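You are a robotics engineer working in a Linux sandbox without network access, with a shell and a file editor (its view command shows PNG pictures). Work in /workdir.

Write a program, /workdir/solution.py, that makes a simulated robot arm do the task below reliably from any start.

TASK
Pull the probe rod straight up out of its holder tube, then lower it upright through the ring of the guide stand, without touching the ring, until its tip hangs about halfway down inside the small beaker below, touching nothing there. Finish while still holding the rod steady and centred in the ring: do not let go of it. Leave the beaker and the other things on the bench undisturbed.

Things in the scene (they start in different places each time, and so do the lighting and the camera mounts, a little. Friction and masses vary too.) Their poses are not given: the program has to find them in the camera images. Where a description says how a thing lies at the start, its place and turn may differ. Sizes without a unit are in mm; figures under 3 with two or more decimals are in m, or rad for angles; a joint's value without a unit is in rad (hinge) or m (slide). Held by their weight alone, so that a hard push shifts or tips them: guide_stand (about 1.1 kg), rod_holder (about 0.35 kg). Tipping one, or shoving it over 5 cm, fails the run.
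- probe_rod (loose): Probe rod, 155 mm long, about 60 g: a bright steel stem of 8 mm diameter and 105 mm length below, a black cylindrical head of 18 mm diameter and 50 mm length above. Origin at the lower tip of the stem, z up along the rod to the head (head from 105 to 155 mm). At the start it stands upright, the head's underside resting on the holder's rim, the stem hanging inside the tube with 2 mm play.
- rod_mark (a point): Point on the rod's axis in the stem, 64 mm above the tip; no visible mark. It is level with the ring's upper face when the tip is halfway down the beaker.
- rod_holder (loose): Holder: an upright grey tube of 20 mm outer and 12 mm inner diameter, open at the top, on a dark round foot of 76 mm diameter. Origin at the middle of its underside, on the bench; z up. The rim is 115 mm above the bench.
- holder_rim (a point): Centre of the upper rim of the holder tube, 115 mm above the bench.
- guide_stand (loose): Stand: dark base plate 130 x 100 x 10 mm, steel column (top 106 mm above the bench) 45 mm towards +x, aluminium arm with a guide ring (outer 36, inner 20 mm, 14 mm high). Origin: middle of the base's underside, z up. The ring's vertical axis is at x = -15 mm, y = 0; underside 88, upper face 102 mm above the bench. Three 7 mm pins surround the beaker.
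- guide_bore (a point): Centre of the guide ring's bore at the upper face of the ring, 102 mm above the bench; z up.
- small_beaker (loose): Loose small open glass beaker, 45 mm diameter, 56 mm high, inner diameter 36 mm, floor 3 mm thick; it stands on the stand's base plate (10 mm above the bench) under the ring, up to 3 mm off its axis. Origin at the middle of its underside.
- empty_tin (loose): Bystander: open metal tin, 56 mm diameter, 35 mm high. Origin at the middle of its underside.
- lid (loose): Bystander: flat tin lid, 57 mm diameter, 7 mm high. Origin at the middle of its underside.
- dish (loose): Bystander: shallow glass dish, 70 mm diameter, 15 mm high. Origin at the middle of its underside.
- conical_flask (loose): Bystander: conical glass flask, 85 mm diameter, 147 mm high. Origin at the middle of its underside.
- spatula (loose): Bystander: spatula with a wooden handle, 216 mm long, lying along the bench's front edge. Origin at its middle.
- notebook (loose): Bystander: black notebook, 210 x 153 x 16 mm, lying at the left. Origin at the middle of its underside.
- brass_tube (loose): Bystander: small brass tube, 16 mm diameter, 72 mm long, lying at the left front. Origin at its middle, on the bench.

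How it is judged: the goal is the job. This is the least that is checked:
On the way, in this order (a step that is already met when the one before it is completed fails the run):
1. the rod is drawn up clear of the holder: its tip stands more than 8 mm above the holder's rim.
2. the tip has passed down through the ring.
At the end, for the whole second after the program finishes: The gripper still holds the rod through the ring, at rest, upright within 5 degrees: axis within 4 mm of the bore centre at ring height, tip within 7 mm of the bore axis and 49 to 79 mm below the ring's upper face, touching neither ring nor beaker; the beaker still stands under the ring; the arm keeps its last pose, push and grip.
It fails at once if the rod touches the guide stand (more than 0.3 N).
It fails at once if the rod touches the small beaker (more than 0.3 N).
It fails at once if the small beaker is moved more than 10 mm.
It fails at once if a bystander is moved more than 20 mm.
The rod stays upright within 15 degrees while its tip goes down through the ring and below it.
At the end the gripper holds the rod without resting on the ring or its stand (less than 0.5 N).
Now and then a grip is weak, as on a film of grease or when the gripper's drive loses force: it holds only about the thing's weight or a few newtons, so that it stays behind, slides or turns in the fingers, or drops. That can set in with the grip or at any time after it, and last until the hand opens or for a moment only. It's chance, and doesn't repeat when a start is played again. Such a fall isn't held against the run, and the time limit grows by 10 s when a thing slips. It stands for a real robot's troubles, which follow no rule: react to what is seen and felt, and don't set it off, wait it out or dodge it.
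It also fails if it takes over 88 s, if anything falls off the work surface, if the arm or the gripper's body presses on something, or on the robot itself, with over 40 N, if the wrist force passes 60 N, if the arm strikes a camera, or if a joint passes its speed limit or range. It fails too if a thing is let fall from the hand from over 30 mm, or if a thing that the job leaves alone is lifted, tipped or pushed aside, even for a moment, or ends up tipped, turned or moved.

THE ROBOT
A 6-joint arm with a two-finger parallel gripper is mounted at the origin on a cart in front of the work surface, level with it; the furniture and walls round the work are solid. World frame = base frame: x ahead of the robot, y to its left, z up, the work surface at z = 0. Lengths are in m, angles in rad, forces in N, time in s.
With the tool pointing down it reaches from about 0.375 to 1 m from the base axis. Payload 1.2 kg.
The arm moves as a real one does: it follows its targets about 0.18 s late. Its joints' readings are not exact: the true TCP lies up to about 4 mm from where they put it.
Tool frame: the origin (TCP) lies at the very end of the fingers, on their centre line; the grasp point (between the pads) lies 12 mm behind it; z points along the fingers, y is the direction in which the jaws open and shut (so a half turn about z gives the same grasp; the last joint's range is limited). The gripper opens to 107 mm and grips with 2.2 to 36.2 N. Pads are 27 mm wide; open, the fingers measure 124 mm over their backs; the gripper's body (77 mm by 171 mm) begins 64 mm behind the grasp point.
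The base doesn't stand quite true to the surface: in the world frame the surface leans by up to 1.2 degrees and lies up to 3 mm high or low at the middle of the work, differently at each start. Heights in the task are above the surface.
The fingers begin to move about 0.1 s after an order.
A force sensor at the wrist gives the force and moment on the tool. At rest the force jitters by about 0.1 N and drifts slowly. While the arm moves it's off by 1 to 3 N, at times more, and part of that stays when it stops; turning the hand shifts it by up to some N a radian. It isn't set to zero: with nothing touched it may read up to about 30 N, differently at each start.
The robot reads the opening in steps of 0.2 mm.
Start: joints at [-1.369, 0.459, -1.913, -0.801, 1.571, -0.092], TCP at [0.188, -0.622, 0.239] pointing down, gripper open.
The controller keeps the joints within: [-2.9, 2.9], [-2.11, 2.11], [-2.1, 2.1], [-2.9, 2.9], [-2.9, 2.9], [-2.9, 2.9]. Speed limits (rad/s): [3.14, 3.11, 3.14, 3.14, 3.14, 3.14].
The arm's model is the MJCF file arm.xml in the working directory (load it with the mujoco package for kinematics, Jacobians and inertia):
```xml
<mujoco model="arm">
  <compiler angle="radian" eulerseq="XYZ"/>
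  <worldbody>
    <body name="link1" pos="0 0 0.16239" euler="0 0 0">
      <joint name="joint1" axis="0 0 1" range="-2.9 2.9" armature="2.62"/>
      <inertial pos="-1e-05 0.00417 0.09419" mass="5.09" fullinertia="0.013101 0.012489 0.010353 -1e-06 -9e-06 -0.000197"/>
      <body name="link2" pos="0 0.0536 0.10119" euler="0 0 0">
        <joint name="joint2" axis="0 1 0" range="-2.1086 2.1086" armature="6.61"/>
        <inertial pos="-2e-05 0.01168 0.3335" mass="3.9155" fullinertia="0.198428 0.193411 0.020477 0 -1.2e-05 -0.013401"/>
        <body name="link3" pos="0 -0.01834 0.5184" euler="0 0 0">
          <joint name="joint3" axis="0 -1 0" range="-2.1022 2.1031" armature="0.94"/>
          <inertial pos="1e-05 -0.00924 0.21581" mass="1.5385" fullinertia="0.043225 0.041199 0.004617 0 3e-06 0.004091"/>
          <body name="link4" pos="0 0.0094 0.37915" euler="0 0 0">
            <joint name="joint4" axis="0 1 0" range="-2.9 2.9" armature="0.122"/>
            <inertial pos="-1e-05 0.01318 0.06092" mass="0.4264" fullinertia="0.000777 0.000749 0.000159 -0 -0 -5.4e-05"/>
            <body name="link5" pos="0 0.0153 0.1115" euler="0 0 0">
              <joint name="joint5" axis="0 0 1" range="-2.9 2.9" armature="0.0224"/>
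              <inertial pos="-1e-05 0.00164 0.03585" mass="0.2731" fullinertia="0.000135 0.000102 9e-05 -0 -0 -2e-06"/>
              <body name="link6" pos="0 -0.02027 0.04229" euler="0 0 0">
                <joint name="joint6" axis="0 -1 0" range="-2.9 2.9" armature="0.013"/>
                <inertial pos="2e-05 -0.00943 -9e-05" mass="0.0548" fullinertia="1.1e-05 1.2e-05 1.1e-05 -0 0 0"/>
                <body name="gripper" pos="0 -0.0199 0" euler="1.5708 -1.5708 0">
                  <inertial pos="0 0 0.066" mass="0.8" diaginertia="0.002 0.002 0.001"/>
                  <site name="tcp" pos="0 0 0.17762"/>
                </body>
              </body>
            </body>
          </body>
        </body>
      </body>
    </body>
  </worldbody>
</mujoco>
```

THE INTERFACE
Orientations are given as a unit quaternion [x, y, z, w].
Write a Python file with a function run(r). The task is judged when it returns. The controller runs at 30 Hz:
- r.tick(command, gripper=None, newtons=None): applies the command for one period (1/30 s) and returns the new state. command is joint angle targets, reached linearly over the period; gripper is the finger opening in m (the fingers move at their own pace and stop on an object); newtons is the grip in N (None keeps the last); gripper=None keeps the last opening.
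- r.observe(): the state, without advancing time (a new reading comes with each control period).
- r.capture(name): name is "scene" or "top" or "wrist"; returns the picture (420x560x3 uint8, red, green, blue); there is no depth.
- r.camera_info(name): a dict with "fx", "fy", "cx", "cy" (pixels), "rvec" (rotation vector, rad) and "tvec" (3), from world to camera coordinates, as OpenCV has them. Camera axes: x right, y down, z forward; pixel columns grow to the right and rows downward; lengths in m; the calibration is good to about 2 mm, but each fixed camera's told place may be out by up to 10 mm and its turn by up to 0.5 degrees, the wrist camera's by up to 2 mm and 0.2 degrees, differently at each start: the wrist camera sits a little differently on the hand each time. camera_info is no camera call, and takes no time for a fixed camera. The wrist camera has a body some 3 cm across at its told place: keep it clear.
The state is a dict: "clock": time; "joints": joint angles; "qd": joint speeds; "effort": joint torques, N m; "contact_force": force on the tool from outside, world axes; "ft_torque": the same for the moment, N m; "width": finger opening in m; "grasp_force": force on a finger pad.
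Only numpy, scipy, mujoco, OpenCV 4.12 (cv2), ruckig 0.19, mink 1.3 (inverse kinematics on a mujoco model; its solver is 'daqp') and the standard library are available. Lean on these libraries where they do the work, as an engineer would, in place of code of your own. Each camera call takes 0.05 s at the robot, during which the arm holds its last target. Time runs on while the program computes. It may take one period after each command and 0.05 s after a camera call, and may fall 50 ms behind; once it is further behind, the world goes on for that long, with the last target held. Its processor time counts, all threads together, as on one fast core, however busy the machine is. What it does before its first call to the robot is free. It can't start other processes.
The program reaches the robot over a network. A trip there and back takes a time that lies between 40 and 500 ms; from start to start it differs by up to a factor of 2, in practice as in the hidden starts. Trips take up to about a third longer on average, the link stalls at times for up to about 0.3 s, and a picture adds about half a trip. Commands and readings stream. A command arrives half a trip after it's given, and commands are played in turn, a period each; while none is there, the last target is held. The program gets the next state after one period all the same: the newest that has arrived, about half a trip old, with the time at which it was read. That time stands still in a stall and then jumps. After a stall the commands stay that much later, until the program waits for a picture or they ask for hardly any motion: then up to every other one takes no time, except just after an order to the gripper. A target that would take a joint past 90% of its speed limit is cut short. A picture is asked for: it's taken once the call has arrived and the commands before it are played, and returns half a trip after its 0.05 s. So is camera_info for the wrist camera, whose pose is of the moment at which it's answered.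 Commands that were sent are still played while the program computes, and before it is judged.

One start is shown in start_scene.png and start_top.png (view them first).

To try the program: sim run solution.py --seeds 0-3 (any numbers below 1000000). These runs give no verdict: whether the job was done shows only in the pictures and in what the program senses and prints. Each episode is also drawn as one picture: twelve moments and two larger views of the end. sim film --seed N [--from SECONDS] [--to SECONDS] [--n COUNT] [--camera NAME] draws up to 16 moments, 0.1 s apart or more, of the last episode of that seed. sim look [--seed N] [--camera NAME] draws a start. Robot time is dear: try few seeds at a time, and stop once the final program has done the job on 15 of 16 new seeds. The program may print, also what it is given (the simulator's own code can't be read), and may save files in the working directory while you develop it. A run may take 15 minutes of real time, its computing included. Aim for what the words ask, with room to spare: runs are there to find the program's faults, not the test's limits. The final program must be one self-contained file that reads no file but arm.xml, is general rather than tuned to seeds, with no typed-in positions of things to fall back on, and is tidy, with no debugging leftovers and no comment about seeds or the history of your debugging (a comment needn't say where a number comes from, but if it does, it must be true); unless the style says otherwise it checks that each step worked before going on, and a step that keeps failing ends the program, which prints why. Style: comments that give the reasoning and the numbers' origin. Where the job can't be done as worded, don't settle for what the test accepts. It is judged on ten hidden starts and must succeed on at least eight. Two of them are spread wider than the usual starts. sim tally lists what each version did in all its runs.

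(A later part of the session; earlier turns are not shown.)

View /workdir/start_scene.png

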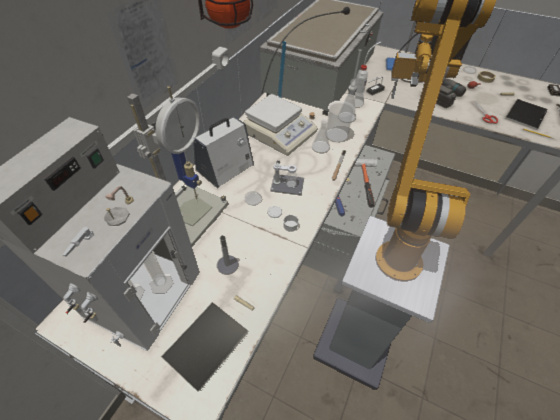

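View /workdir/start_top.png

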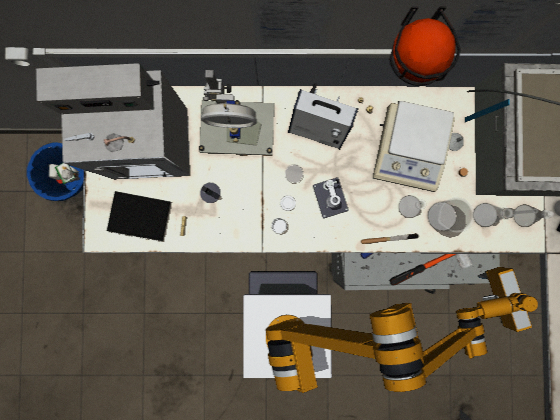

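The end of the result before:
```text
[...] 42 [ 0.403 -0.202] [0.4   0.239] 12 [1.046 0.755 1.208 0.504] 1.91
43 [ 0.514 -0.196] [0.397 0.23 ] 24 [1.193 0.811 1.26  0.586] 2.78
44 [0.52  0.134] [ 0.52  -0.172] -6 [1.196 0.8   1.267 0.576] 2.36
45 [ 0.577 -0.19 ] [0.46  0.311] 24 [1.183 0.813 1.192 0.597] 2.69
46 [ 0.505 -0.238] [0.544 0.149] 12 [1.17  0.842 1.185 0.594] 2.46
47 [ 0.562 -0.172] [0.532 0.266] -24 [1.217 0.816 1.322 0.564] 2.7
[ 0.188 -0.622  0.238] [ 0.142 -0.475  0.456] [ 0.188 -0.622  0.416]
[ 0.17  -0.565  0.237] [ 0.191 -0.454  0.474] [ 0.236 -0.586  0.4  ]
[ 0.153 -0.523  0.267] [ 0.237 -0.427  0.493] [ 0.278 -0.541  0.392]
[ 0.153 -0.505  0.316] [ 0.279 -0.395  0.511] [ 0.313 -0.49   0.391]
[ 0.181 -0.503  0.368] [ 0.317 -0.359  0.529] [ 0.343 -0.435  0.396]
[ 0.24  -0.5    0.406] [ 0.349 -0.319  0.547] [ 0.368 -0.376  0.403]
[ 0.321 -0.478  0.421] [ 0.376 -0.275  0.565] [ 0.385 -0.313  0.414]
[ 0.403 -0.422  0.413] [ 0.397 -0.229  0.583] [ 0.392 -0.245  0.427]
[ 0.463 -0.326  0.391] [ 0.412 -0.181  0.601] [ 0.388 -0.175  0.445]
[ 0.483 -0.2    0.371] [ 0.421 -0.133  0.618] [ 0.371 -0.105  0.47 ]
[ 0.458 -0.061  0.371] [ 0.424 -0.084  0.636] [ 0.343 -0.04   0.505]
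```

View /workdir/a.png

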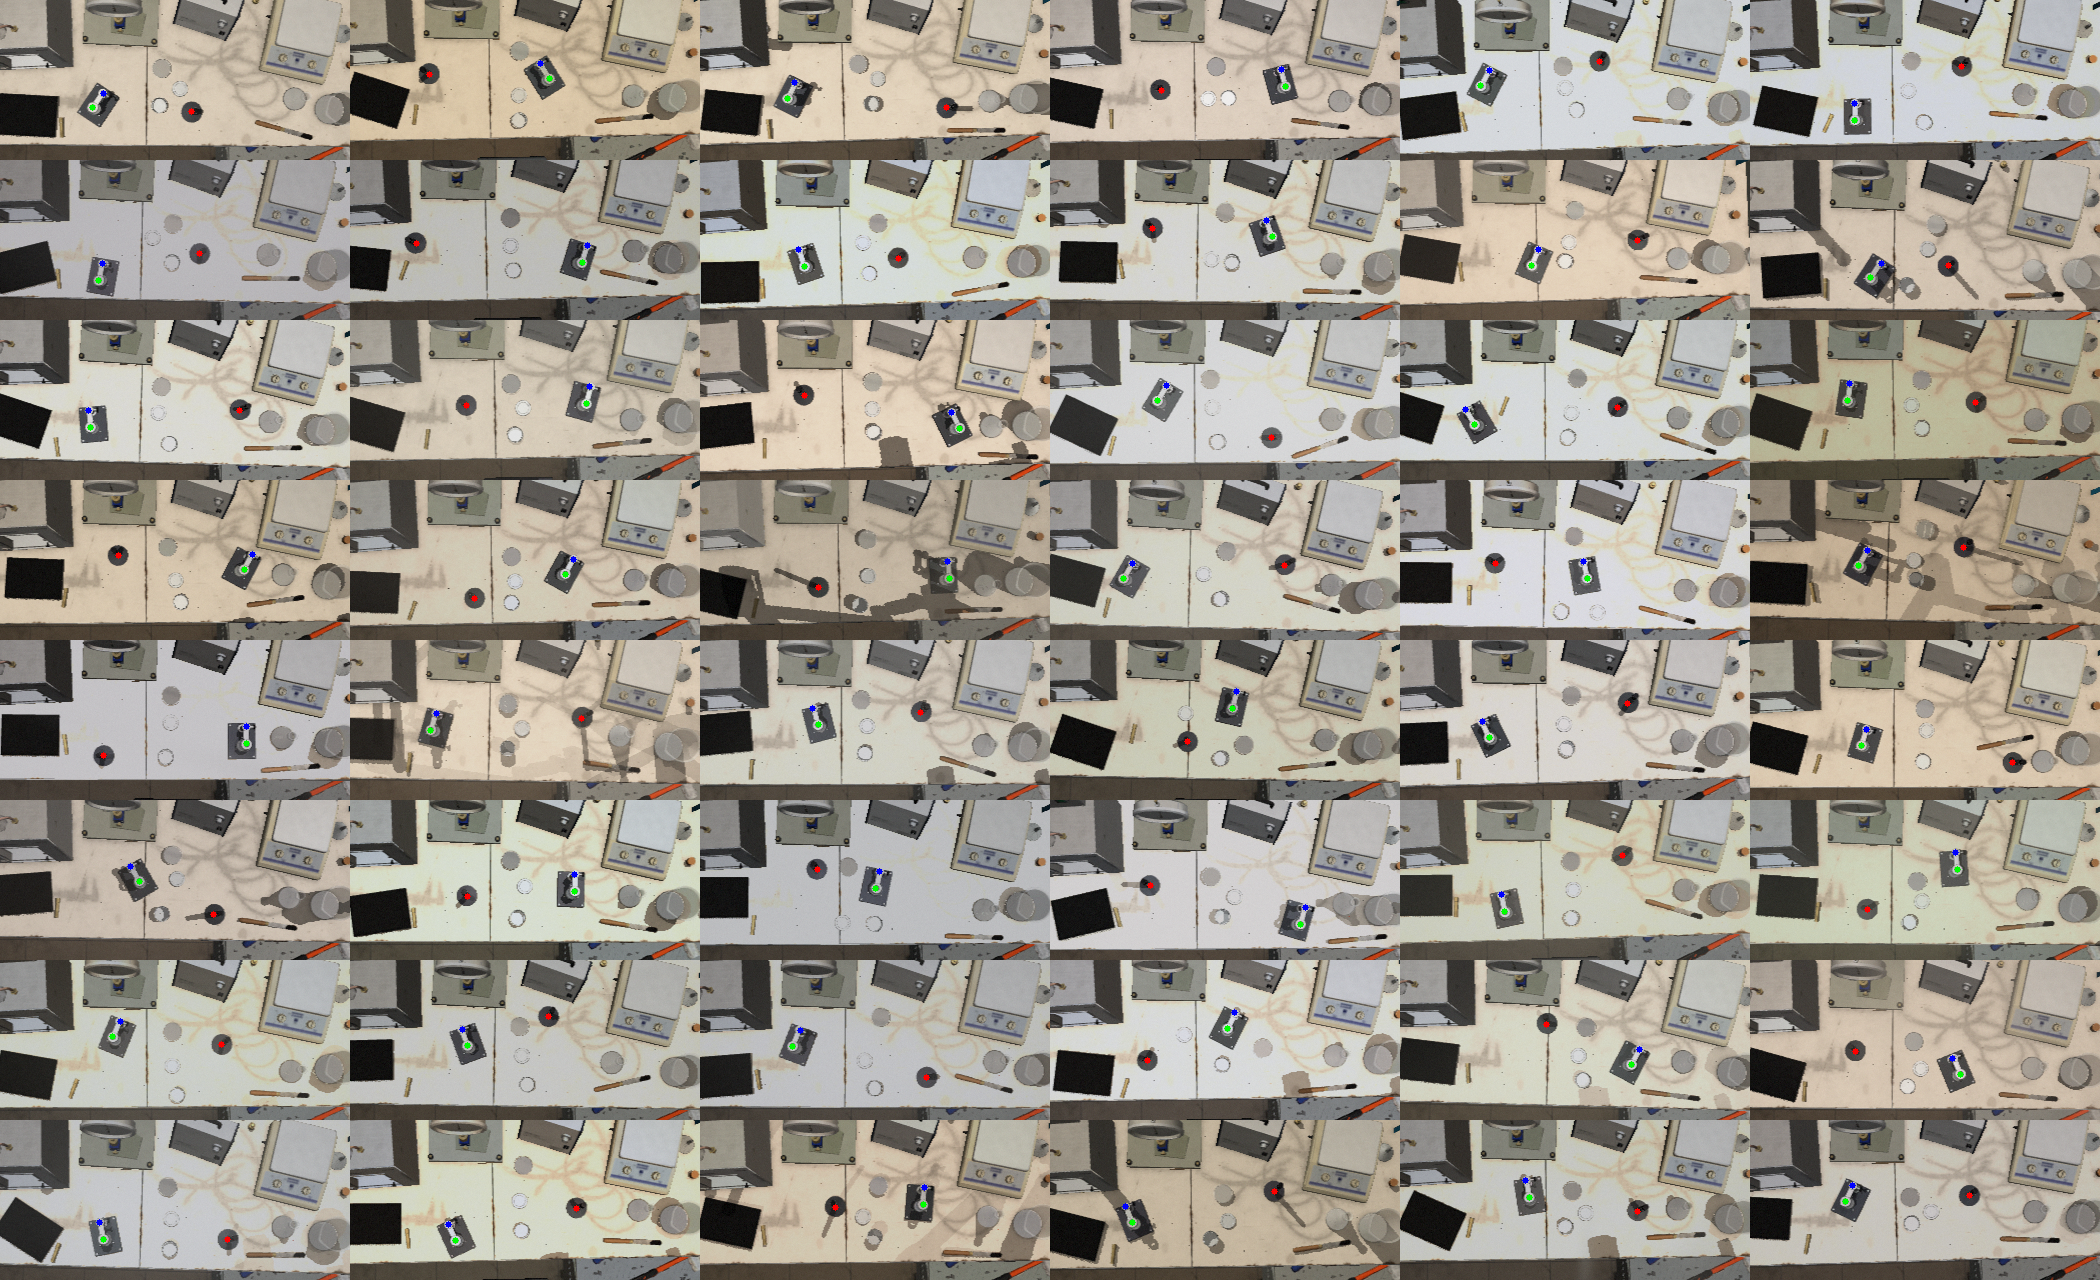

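```bash
cd /workdir; (cat base.py; cat <<'E'
import pickle
def run(r):
    np.set_printoptions(precision=4,suppress=True,linewidth=160)
    A=Arm(r);top=r.capture('top');ti=r.camera_info('top');wi=r.camera_info('wrist');q0=A.q.copy()
    ho,st,yaw,sc=coarse(top,ti);print(ho,st,yaw,sc,r.observe()['clock'])
    A.goto(READY);V=[]
    a=np.radians(30)
    for name,xy in(('stand',st),('holder',ho)):
        az=np.arctan2(xy[1],xy[0])
        for dh,back in((-25,.12),(30,.12),(5,.08)):
            R=ori(a,az+np.radians(dh));q=solve(np.r_[xy,.125 if name=='holder' else .135]-back*R[:,2],R)
            if q is None:print('noik');continue
            A.goto(q,1.,2.);L=A.settle(30)
            if dh==-25:print(L[::3]*np.r_[1,[1000]*6])
            im=r.capture('wrist');V.append((name,im,r.observe()['joints']))
    pickle.dump(dict(V=V,ho=ho,st=st,yaw=yaw,wi=wi,q0=q0,top=top,ti=ti),open('data/p1_%d.pkl'%int(abs(ti['tvec'][0])*1e6),'wb'))
E
) > probe1.py; sim run probe1.py --seeds 2-3; sim run probe1.py --seeds 20;  ls data pics
cat > an6.py <<'E'
import pickle,glob,numpy as np,cv2
rows=[]
for f in sorted(glob.glob('data/p1_*')):
    V=pickle.load(open(f,'rb'))['V'];rows.append(np.vstack([v[1] for v in V]+[V[0][1]*0]*(6-len(V))))
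cv2.imwrite('a.png',np.hstack(rows)[:1260,:,::-1]);cv2.imwrite('b.png',np.hstack(rows)[1260:,:,::-1])
E
python an6.py
```

View /workdir/a.png

View /workdir/b.png

```text
seed 2: ran (25.62 s, 1.43 s of it while the program computed)
  peaks (forces smoothed over 0.04 s; joint_speed as a share of its limit): {'wrist_N': 1.3, 'joint_speed': 0.41}
  printed:
    [ 0.421 -0.283] [0.466 0.287] -0.5235987755982988 (np.float32(1.201631), np.float32(0.8424501), np.float32(1.3111415), np.float32(0.56438506)) 2.05
    [[   6.975  -163.1907  -81.4597  -11.9345   10.969   -81.7345 -133.2678]
     [   7.0917  -86.1495  -52.8564   -8.8082    8.2581  -53.8857  -78.715 ]
     [   7.1833  -43.8154  -30.932    -6.3627    6.0477  -32.919   -43.5614]
     [   7.3     -13.5038   -9.236    -3.3186    3.0532  -12.8487  -15.7257]
     [   7.3833   -5.133    -2.2238   -1.4454    1.4239   -5.4312   -6.5134]
     [   7.4417   -2.9835   -0.8345   -0.6818    0.8605   -2.8274   -3.3787]
     [   7.5917   -1.7508   -0.7418   -0.0667    0.3042   -0.4652   -0.5679]
     [   7.675    -1.4545   -0.7486   -0.0257    0.1684   -0.1443   -0.1977]
     [   7.7667   -1.0569   -0.7608   -0.0107    0.0967   -0.0481   -0.0495]
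     [   7.8917   -0.5875   -0.7568    0.0105    0.0484    0.0164    0.0021]]
    [[  16.3167  187.352    24.3633   22.7991  -12.6199  -99.4177 -160.1039]
     [  16.4583   88.7129   16.5932   15.6319   -8.9446  -59.854   -84.8943]
     [  16.5583   42.2151   11.0732   10.5513   -6.348   -33.7644  -43.8635]
     [  16.6333   20.2004    6.9506    6.8064   -4.4037  -18.5439  -23.2061]
     [  16.7667    4.1844    1.2605    1.7707   -1.3438   -4.8153   -5.8004]
     [  16.7917    3.2337    0.7292    1.2988   -1.0431   -3.6552   -4.3828]
     [  16.9583    1.6804    0.0543    0.2313   -0.2713   -0.5538   -0.5637]
     [  17.0667    1.3696    0.0395    0.0922   -0.098    -0.1432   -0.1052]
     [  17.175     0.9132    0.0205    0.0537   -0.0634   -0.0345    0.006 ]
     [  17.2333    0.7132    0.0273    0.0164   -0.0467   -0.0169    0.0074]]
seed 3: ran (24.41 s, 1.32 s of it while the program computed)
  peaks (forces smoothed over 0.04 s; joint_speed as a share of its limit): {'wrist_N': 1.87, 'joint_speed': 0.41}
  printed:
    [0.487 0.203] [ 0.487 -0.235] 0.20943951023931956 (np.float32(1.1459689), np.float32(0.8102996), np.float32(1.248736), np.float32(0.59453493)) 1.85
    [[  6.4583  26.6728 -53.9493  -5.7645  10.8462 -56.3883 -74.0821]
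     [  6.5583  15.9547 -25.8165  -4.0987   7.2152 -29.8444 -36.1053]
     [  6.6583   6.8559  -8.2796  -2.3663   3.7621 -12.5099 -14.5656]
     [  6.75     2.0492  -2.0506  -0.9008   1.558   -4.7751  -5.4711]
     [  6.8583   0.4783  -1.2285  -0.1717   0.6503  -1.4175  -1.5739]
     [  6.95     0.3683  -1.2557  -0.0381   0.2932  -0.5031  -0.494 ]
     [  7.0333   0.3641  -1.2521  -0.0049   0.1476  -0.1806  -0.1769]
     [  7.1583   0.3381  -1.0547   0.017    0.0557  -0.0375  -0.0229]
     [  7.2583   0.2275  -0.6548  -0.0041   0.0395   0.0129  -0.0012]
     [  7.3167   0.1612  -0.4341  -0.0022   0.0238  -0.0107   0.0079]]
    [[  15.6083 -207.5892   12.3123    0.7746  -20.8636  -96.9297 -158.4498]
     [  15.7083 -131.3917    9.7475    0.6463  -16.6649  -72.7535 -111.0131]
     [  15.8     -76.3834    7.4201    0.4461  -12.7498  -50.1087  -69.9688]
     [  15.8917  -37.5939    5.1288    0.2892   -8.8146  -29.0278  -37.1883]
     [  16.      -12.489     2.4875    0.128    -4.2162  -11.4043  -13.8315]
     [  16.0833   -5.0272    0.8854    0.0632   -1.8661   -4.7003   -5.65  ]
     [  16.1917   -2.4082    0.1073    0.039    -0.6168   -1.2928   -1.5863]
     [  16.2917   -1.8629    0.0894   -0.0056   -0.2419   -0.3401   -0.4368]
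     [  16.4083   -1.3468    0.0994    0.0012   -0.0764   -0.0482   -0.0518]
     [  16.4833   -0.9921    0.1143    0.0081   -0.0488    0.0021   -0.0039]]
seed 2 drawn, picture: /workdir/pics/film_6_2.png
seed 3 drawn, picture: /workdir/pics/film_6_3.png
2 run
seed 20: ran (25.32 s, 1.52 s of it while the program computed)
  peaks (forces smoothed over 0.04 s; joint_speed as a share of its limit): {'wrist_N': 0.79, 'joint_speed': 0.41}
  printed:
    [0.43  0.155] [ 0.448 -0.307] 0.0 (np.float32(1.1928535), np.float32(0.8525187), np.float32(1.1231066), np.float32(0.5779788)) 2.0583
    [[   6.6583   69.84    -76.2461   -9.0065   12.5707  -77.9214 -110.4468]
     [   6.75     43.8085  -46.3917   -6.7498    9.3105  -48.6714  -62.5918]
     [   6.8333   23.2013  -23.1244   -4.7409    6.3054  -26.7955  -32.6733]
     [   6.9583    5.3018   -3.871    -1.8743    2.3008   -8.0868   -9.5506]
     [   7.0583    1.3537   -1.0588   -0.5513    0.9504   -2.7349   -3.1288]
     [   7.1667    0.8503   -1.0683   -0.121     0.4138   -0.8218   -0.8644]
     [   7.2667    0.8425   -1.0596   -0.0336    0.1928   -0.2711   -0.235 ]
     [   7.3583    0.7375   -1.0711   -0.0204    0.1031   -0.0925   -0.0542]
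     [   7.45      0.5378   -1.0907   -0.0151    0.0708   -0.0202   -0.0098]
     [   7.5417    0.3412   -0.8489   -0.0074    0.0615   -0.0122   -0.011 ]]
    [[ 16.0667 -88.0216  24.8074  31.2385   1.4523 -53.8837 -78.0695]
     [ 16.15   -48.0505  17.3206  21.6255   1.1729 -35.0155 -46.6495]
     [ 16.25   -18.0586   8.5386  10.6872   0.8426 -16.5081 -20.4452]
     [ 16.3333  -6.5536   2.9319   4.4521   0.5572  -7.2561  -8.7829]
     [ 16.45    -2.0505   0.1863   1.2326   0.1365  -1.9468  -2.3285]
     [ 16.5417  -1.5897   0.1475   0.5347  -0.0113  -0.6303  -0.7583]
     [ 16.6667  -1.3009   0.1635   0.2018  -0.0212  -0.1132  -0.1208]
     [ 16.75    -1.0249   0.1517   0.1237  -0.009   -0.0282  -0.0138]
     [ 16.8583  -0.6367   0.1624   0.0655  -0.031   -0.0037   0.0114]
     [ 16.9417  -0.3943   0.153    0.0411  -0.0215   0.0243   0.0211]]
seed 20 drawn, picture: /workdir/pics/film_7_20.png
1 run
data:
p0_50643.pkl
p0_61688.pkl
p0_63863.pkl
p0_67668.pkl
p1_30110.pkl
p1_50643.pkl
p1_67668.pkl

pics:
film_6_2.png
film_6_3.png
film_7_20.png
look_1.png
look_2.png
look_3.png
look_4.png
look_5.png
```

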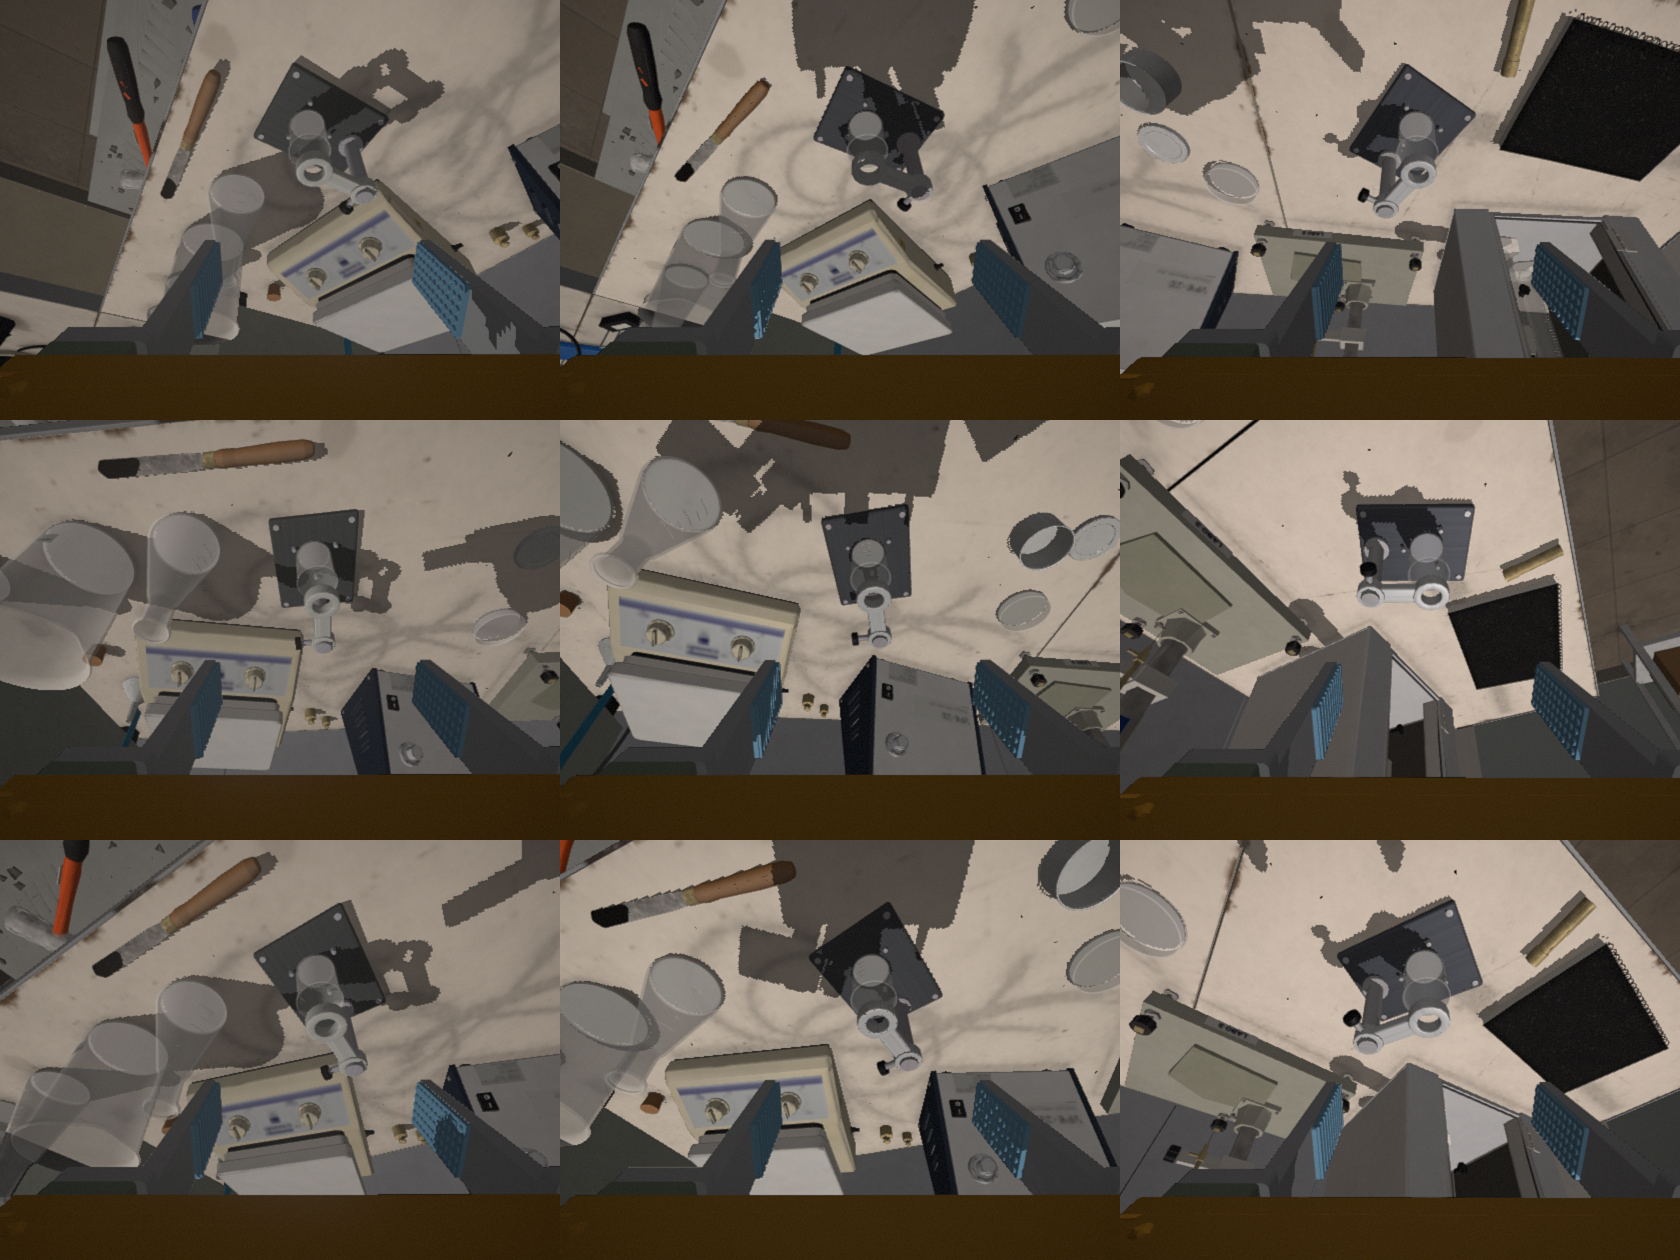

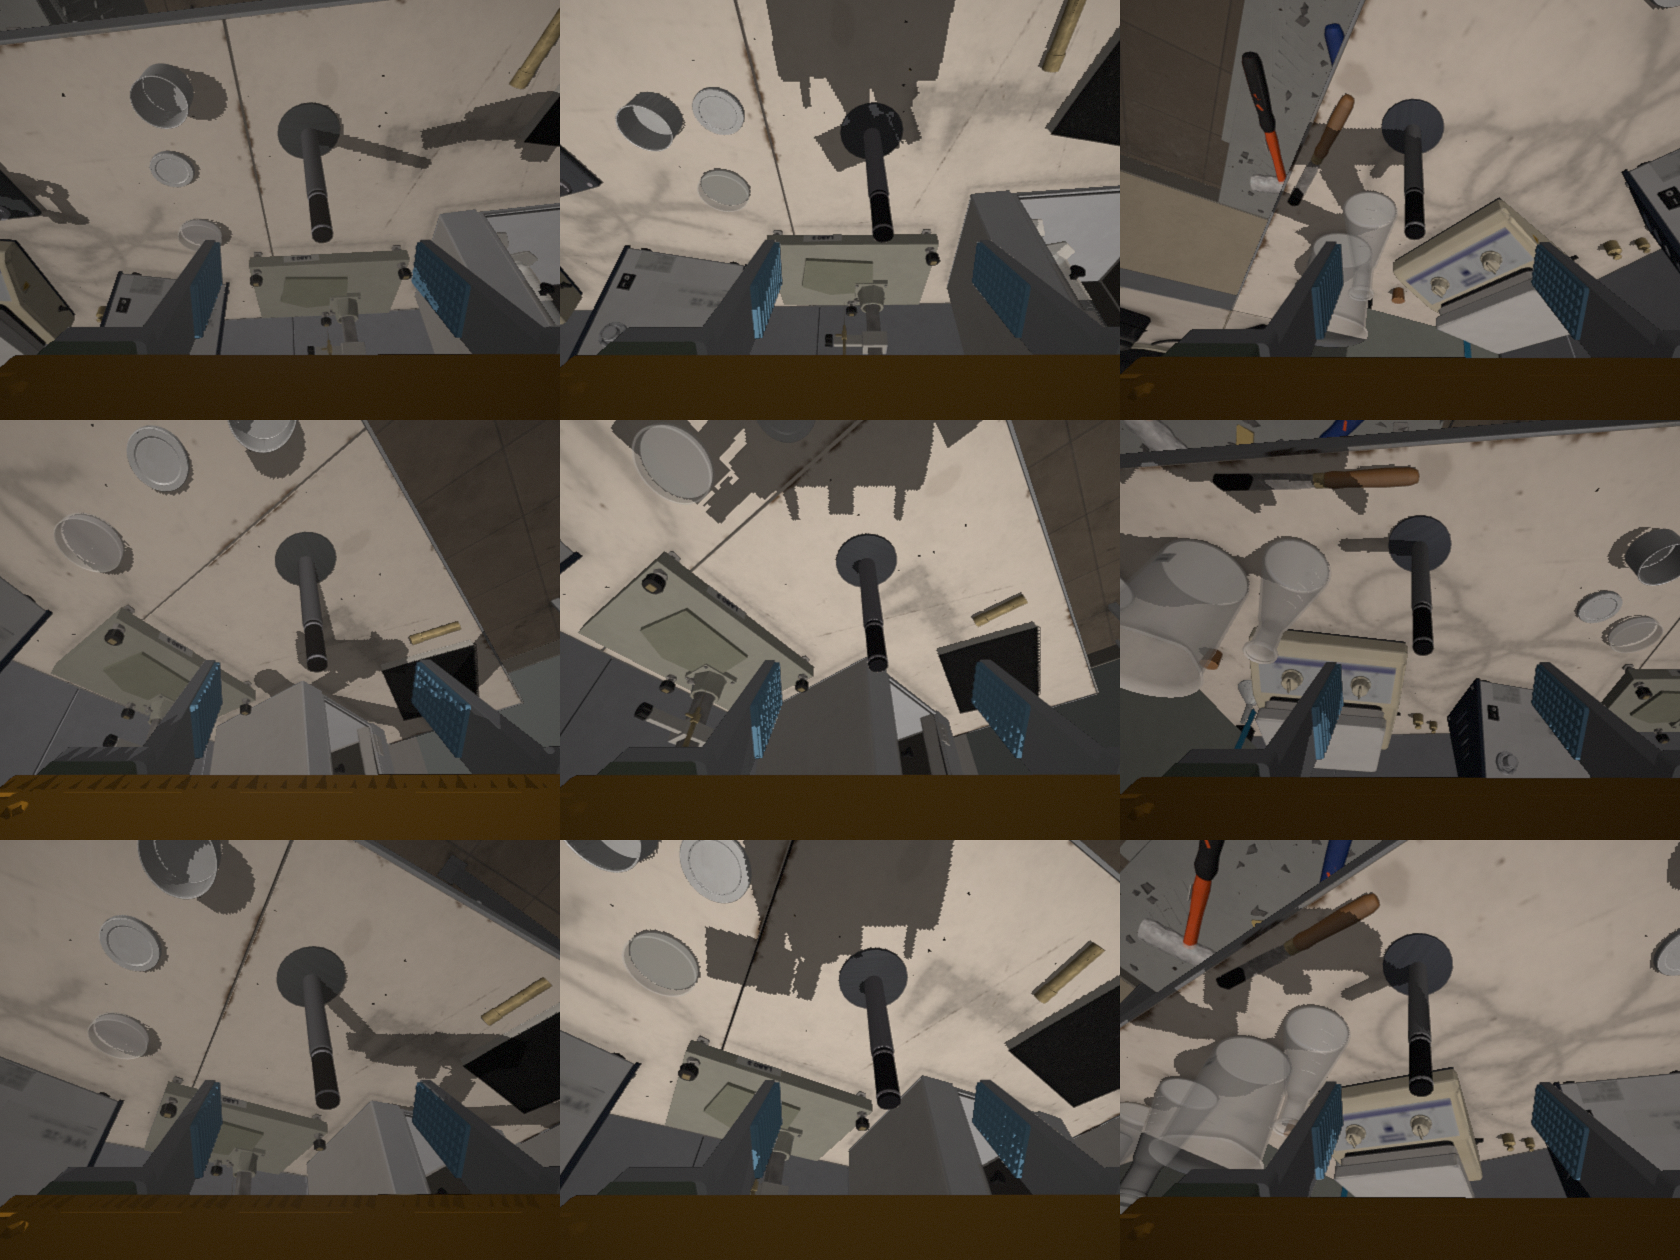

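```bash
cd /workdir; cat > an6.py <<'E'
import pickle,glob,numpy as np,cv2
Vs=[pickle.load(open(f,'rb'))['V'] for f in sorted(glob.glob('data/p1_*'))]
g=lambda im:(255*(im/255.)**.7).astype(np.uint8)
z=lambda im:cv2.resize(g(im),None,fx=3.5,fy=3.5,interpolation=cv2.INTER_CUBIC)
cv2.imwrite('a.png',np.vstack([np.hstack([z(V[k][1][50:250,215:395]) for V in Vs]) for k in (0,2)])[...,::-1])
cv2.imwrite('b.png',np.hstack([cv2.resize(g(V[5][1][80:280,260:360]),None,fx=6,fy=6,interpolation=cv2.INTER_CUBIC) for V in Vs])[...,::-1])
E
python an6.py
```

View /workdir/a.png

View /workdir/b.png

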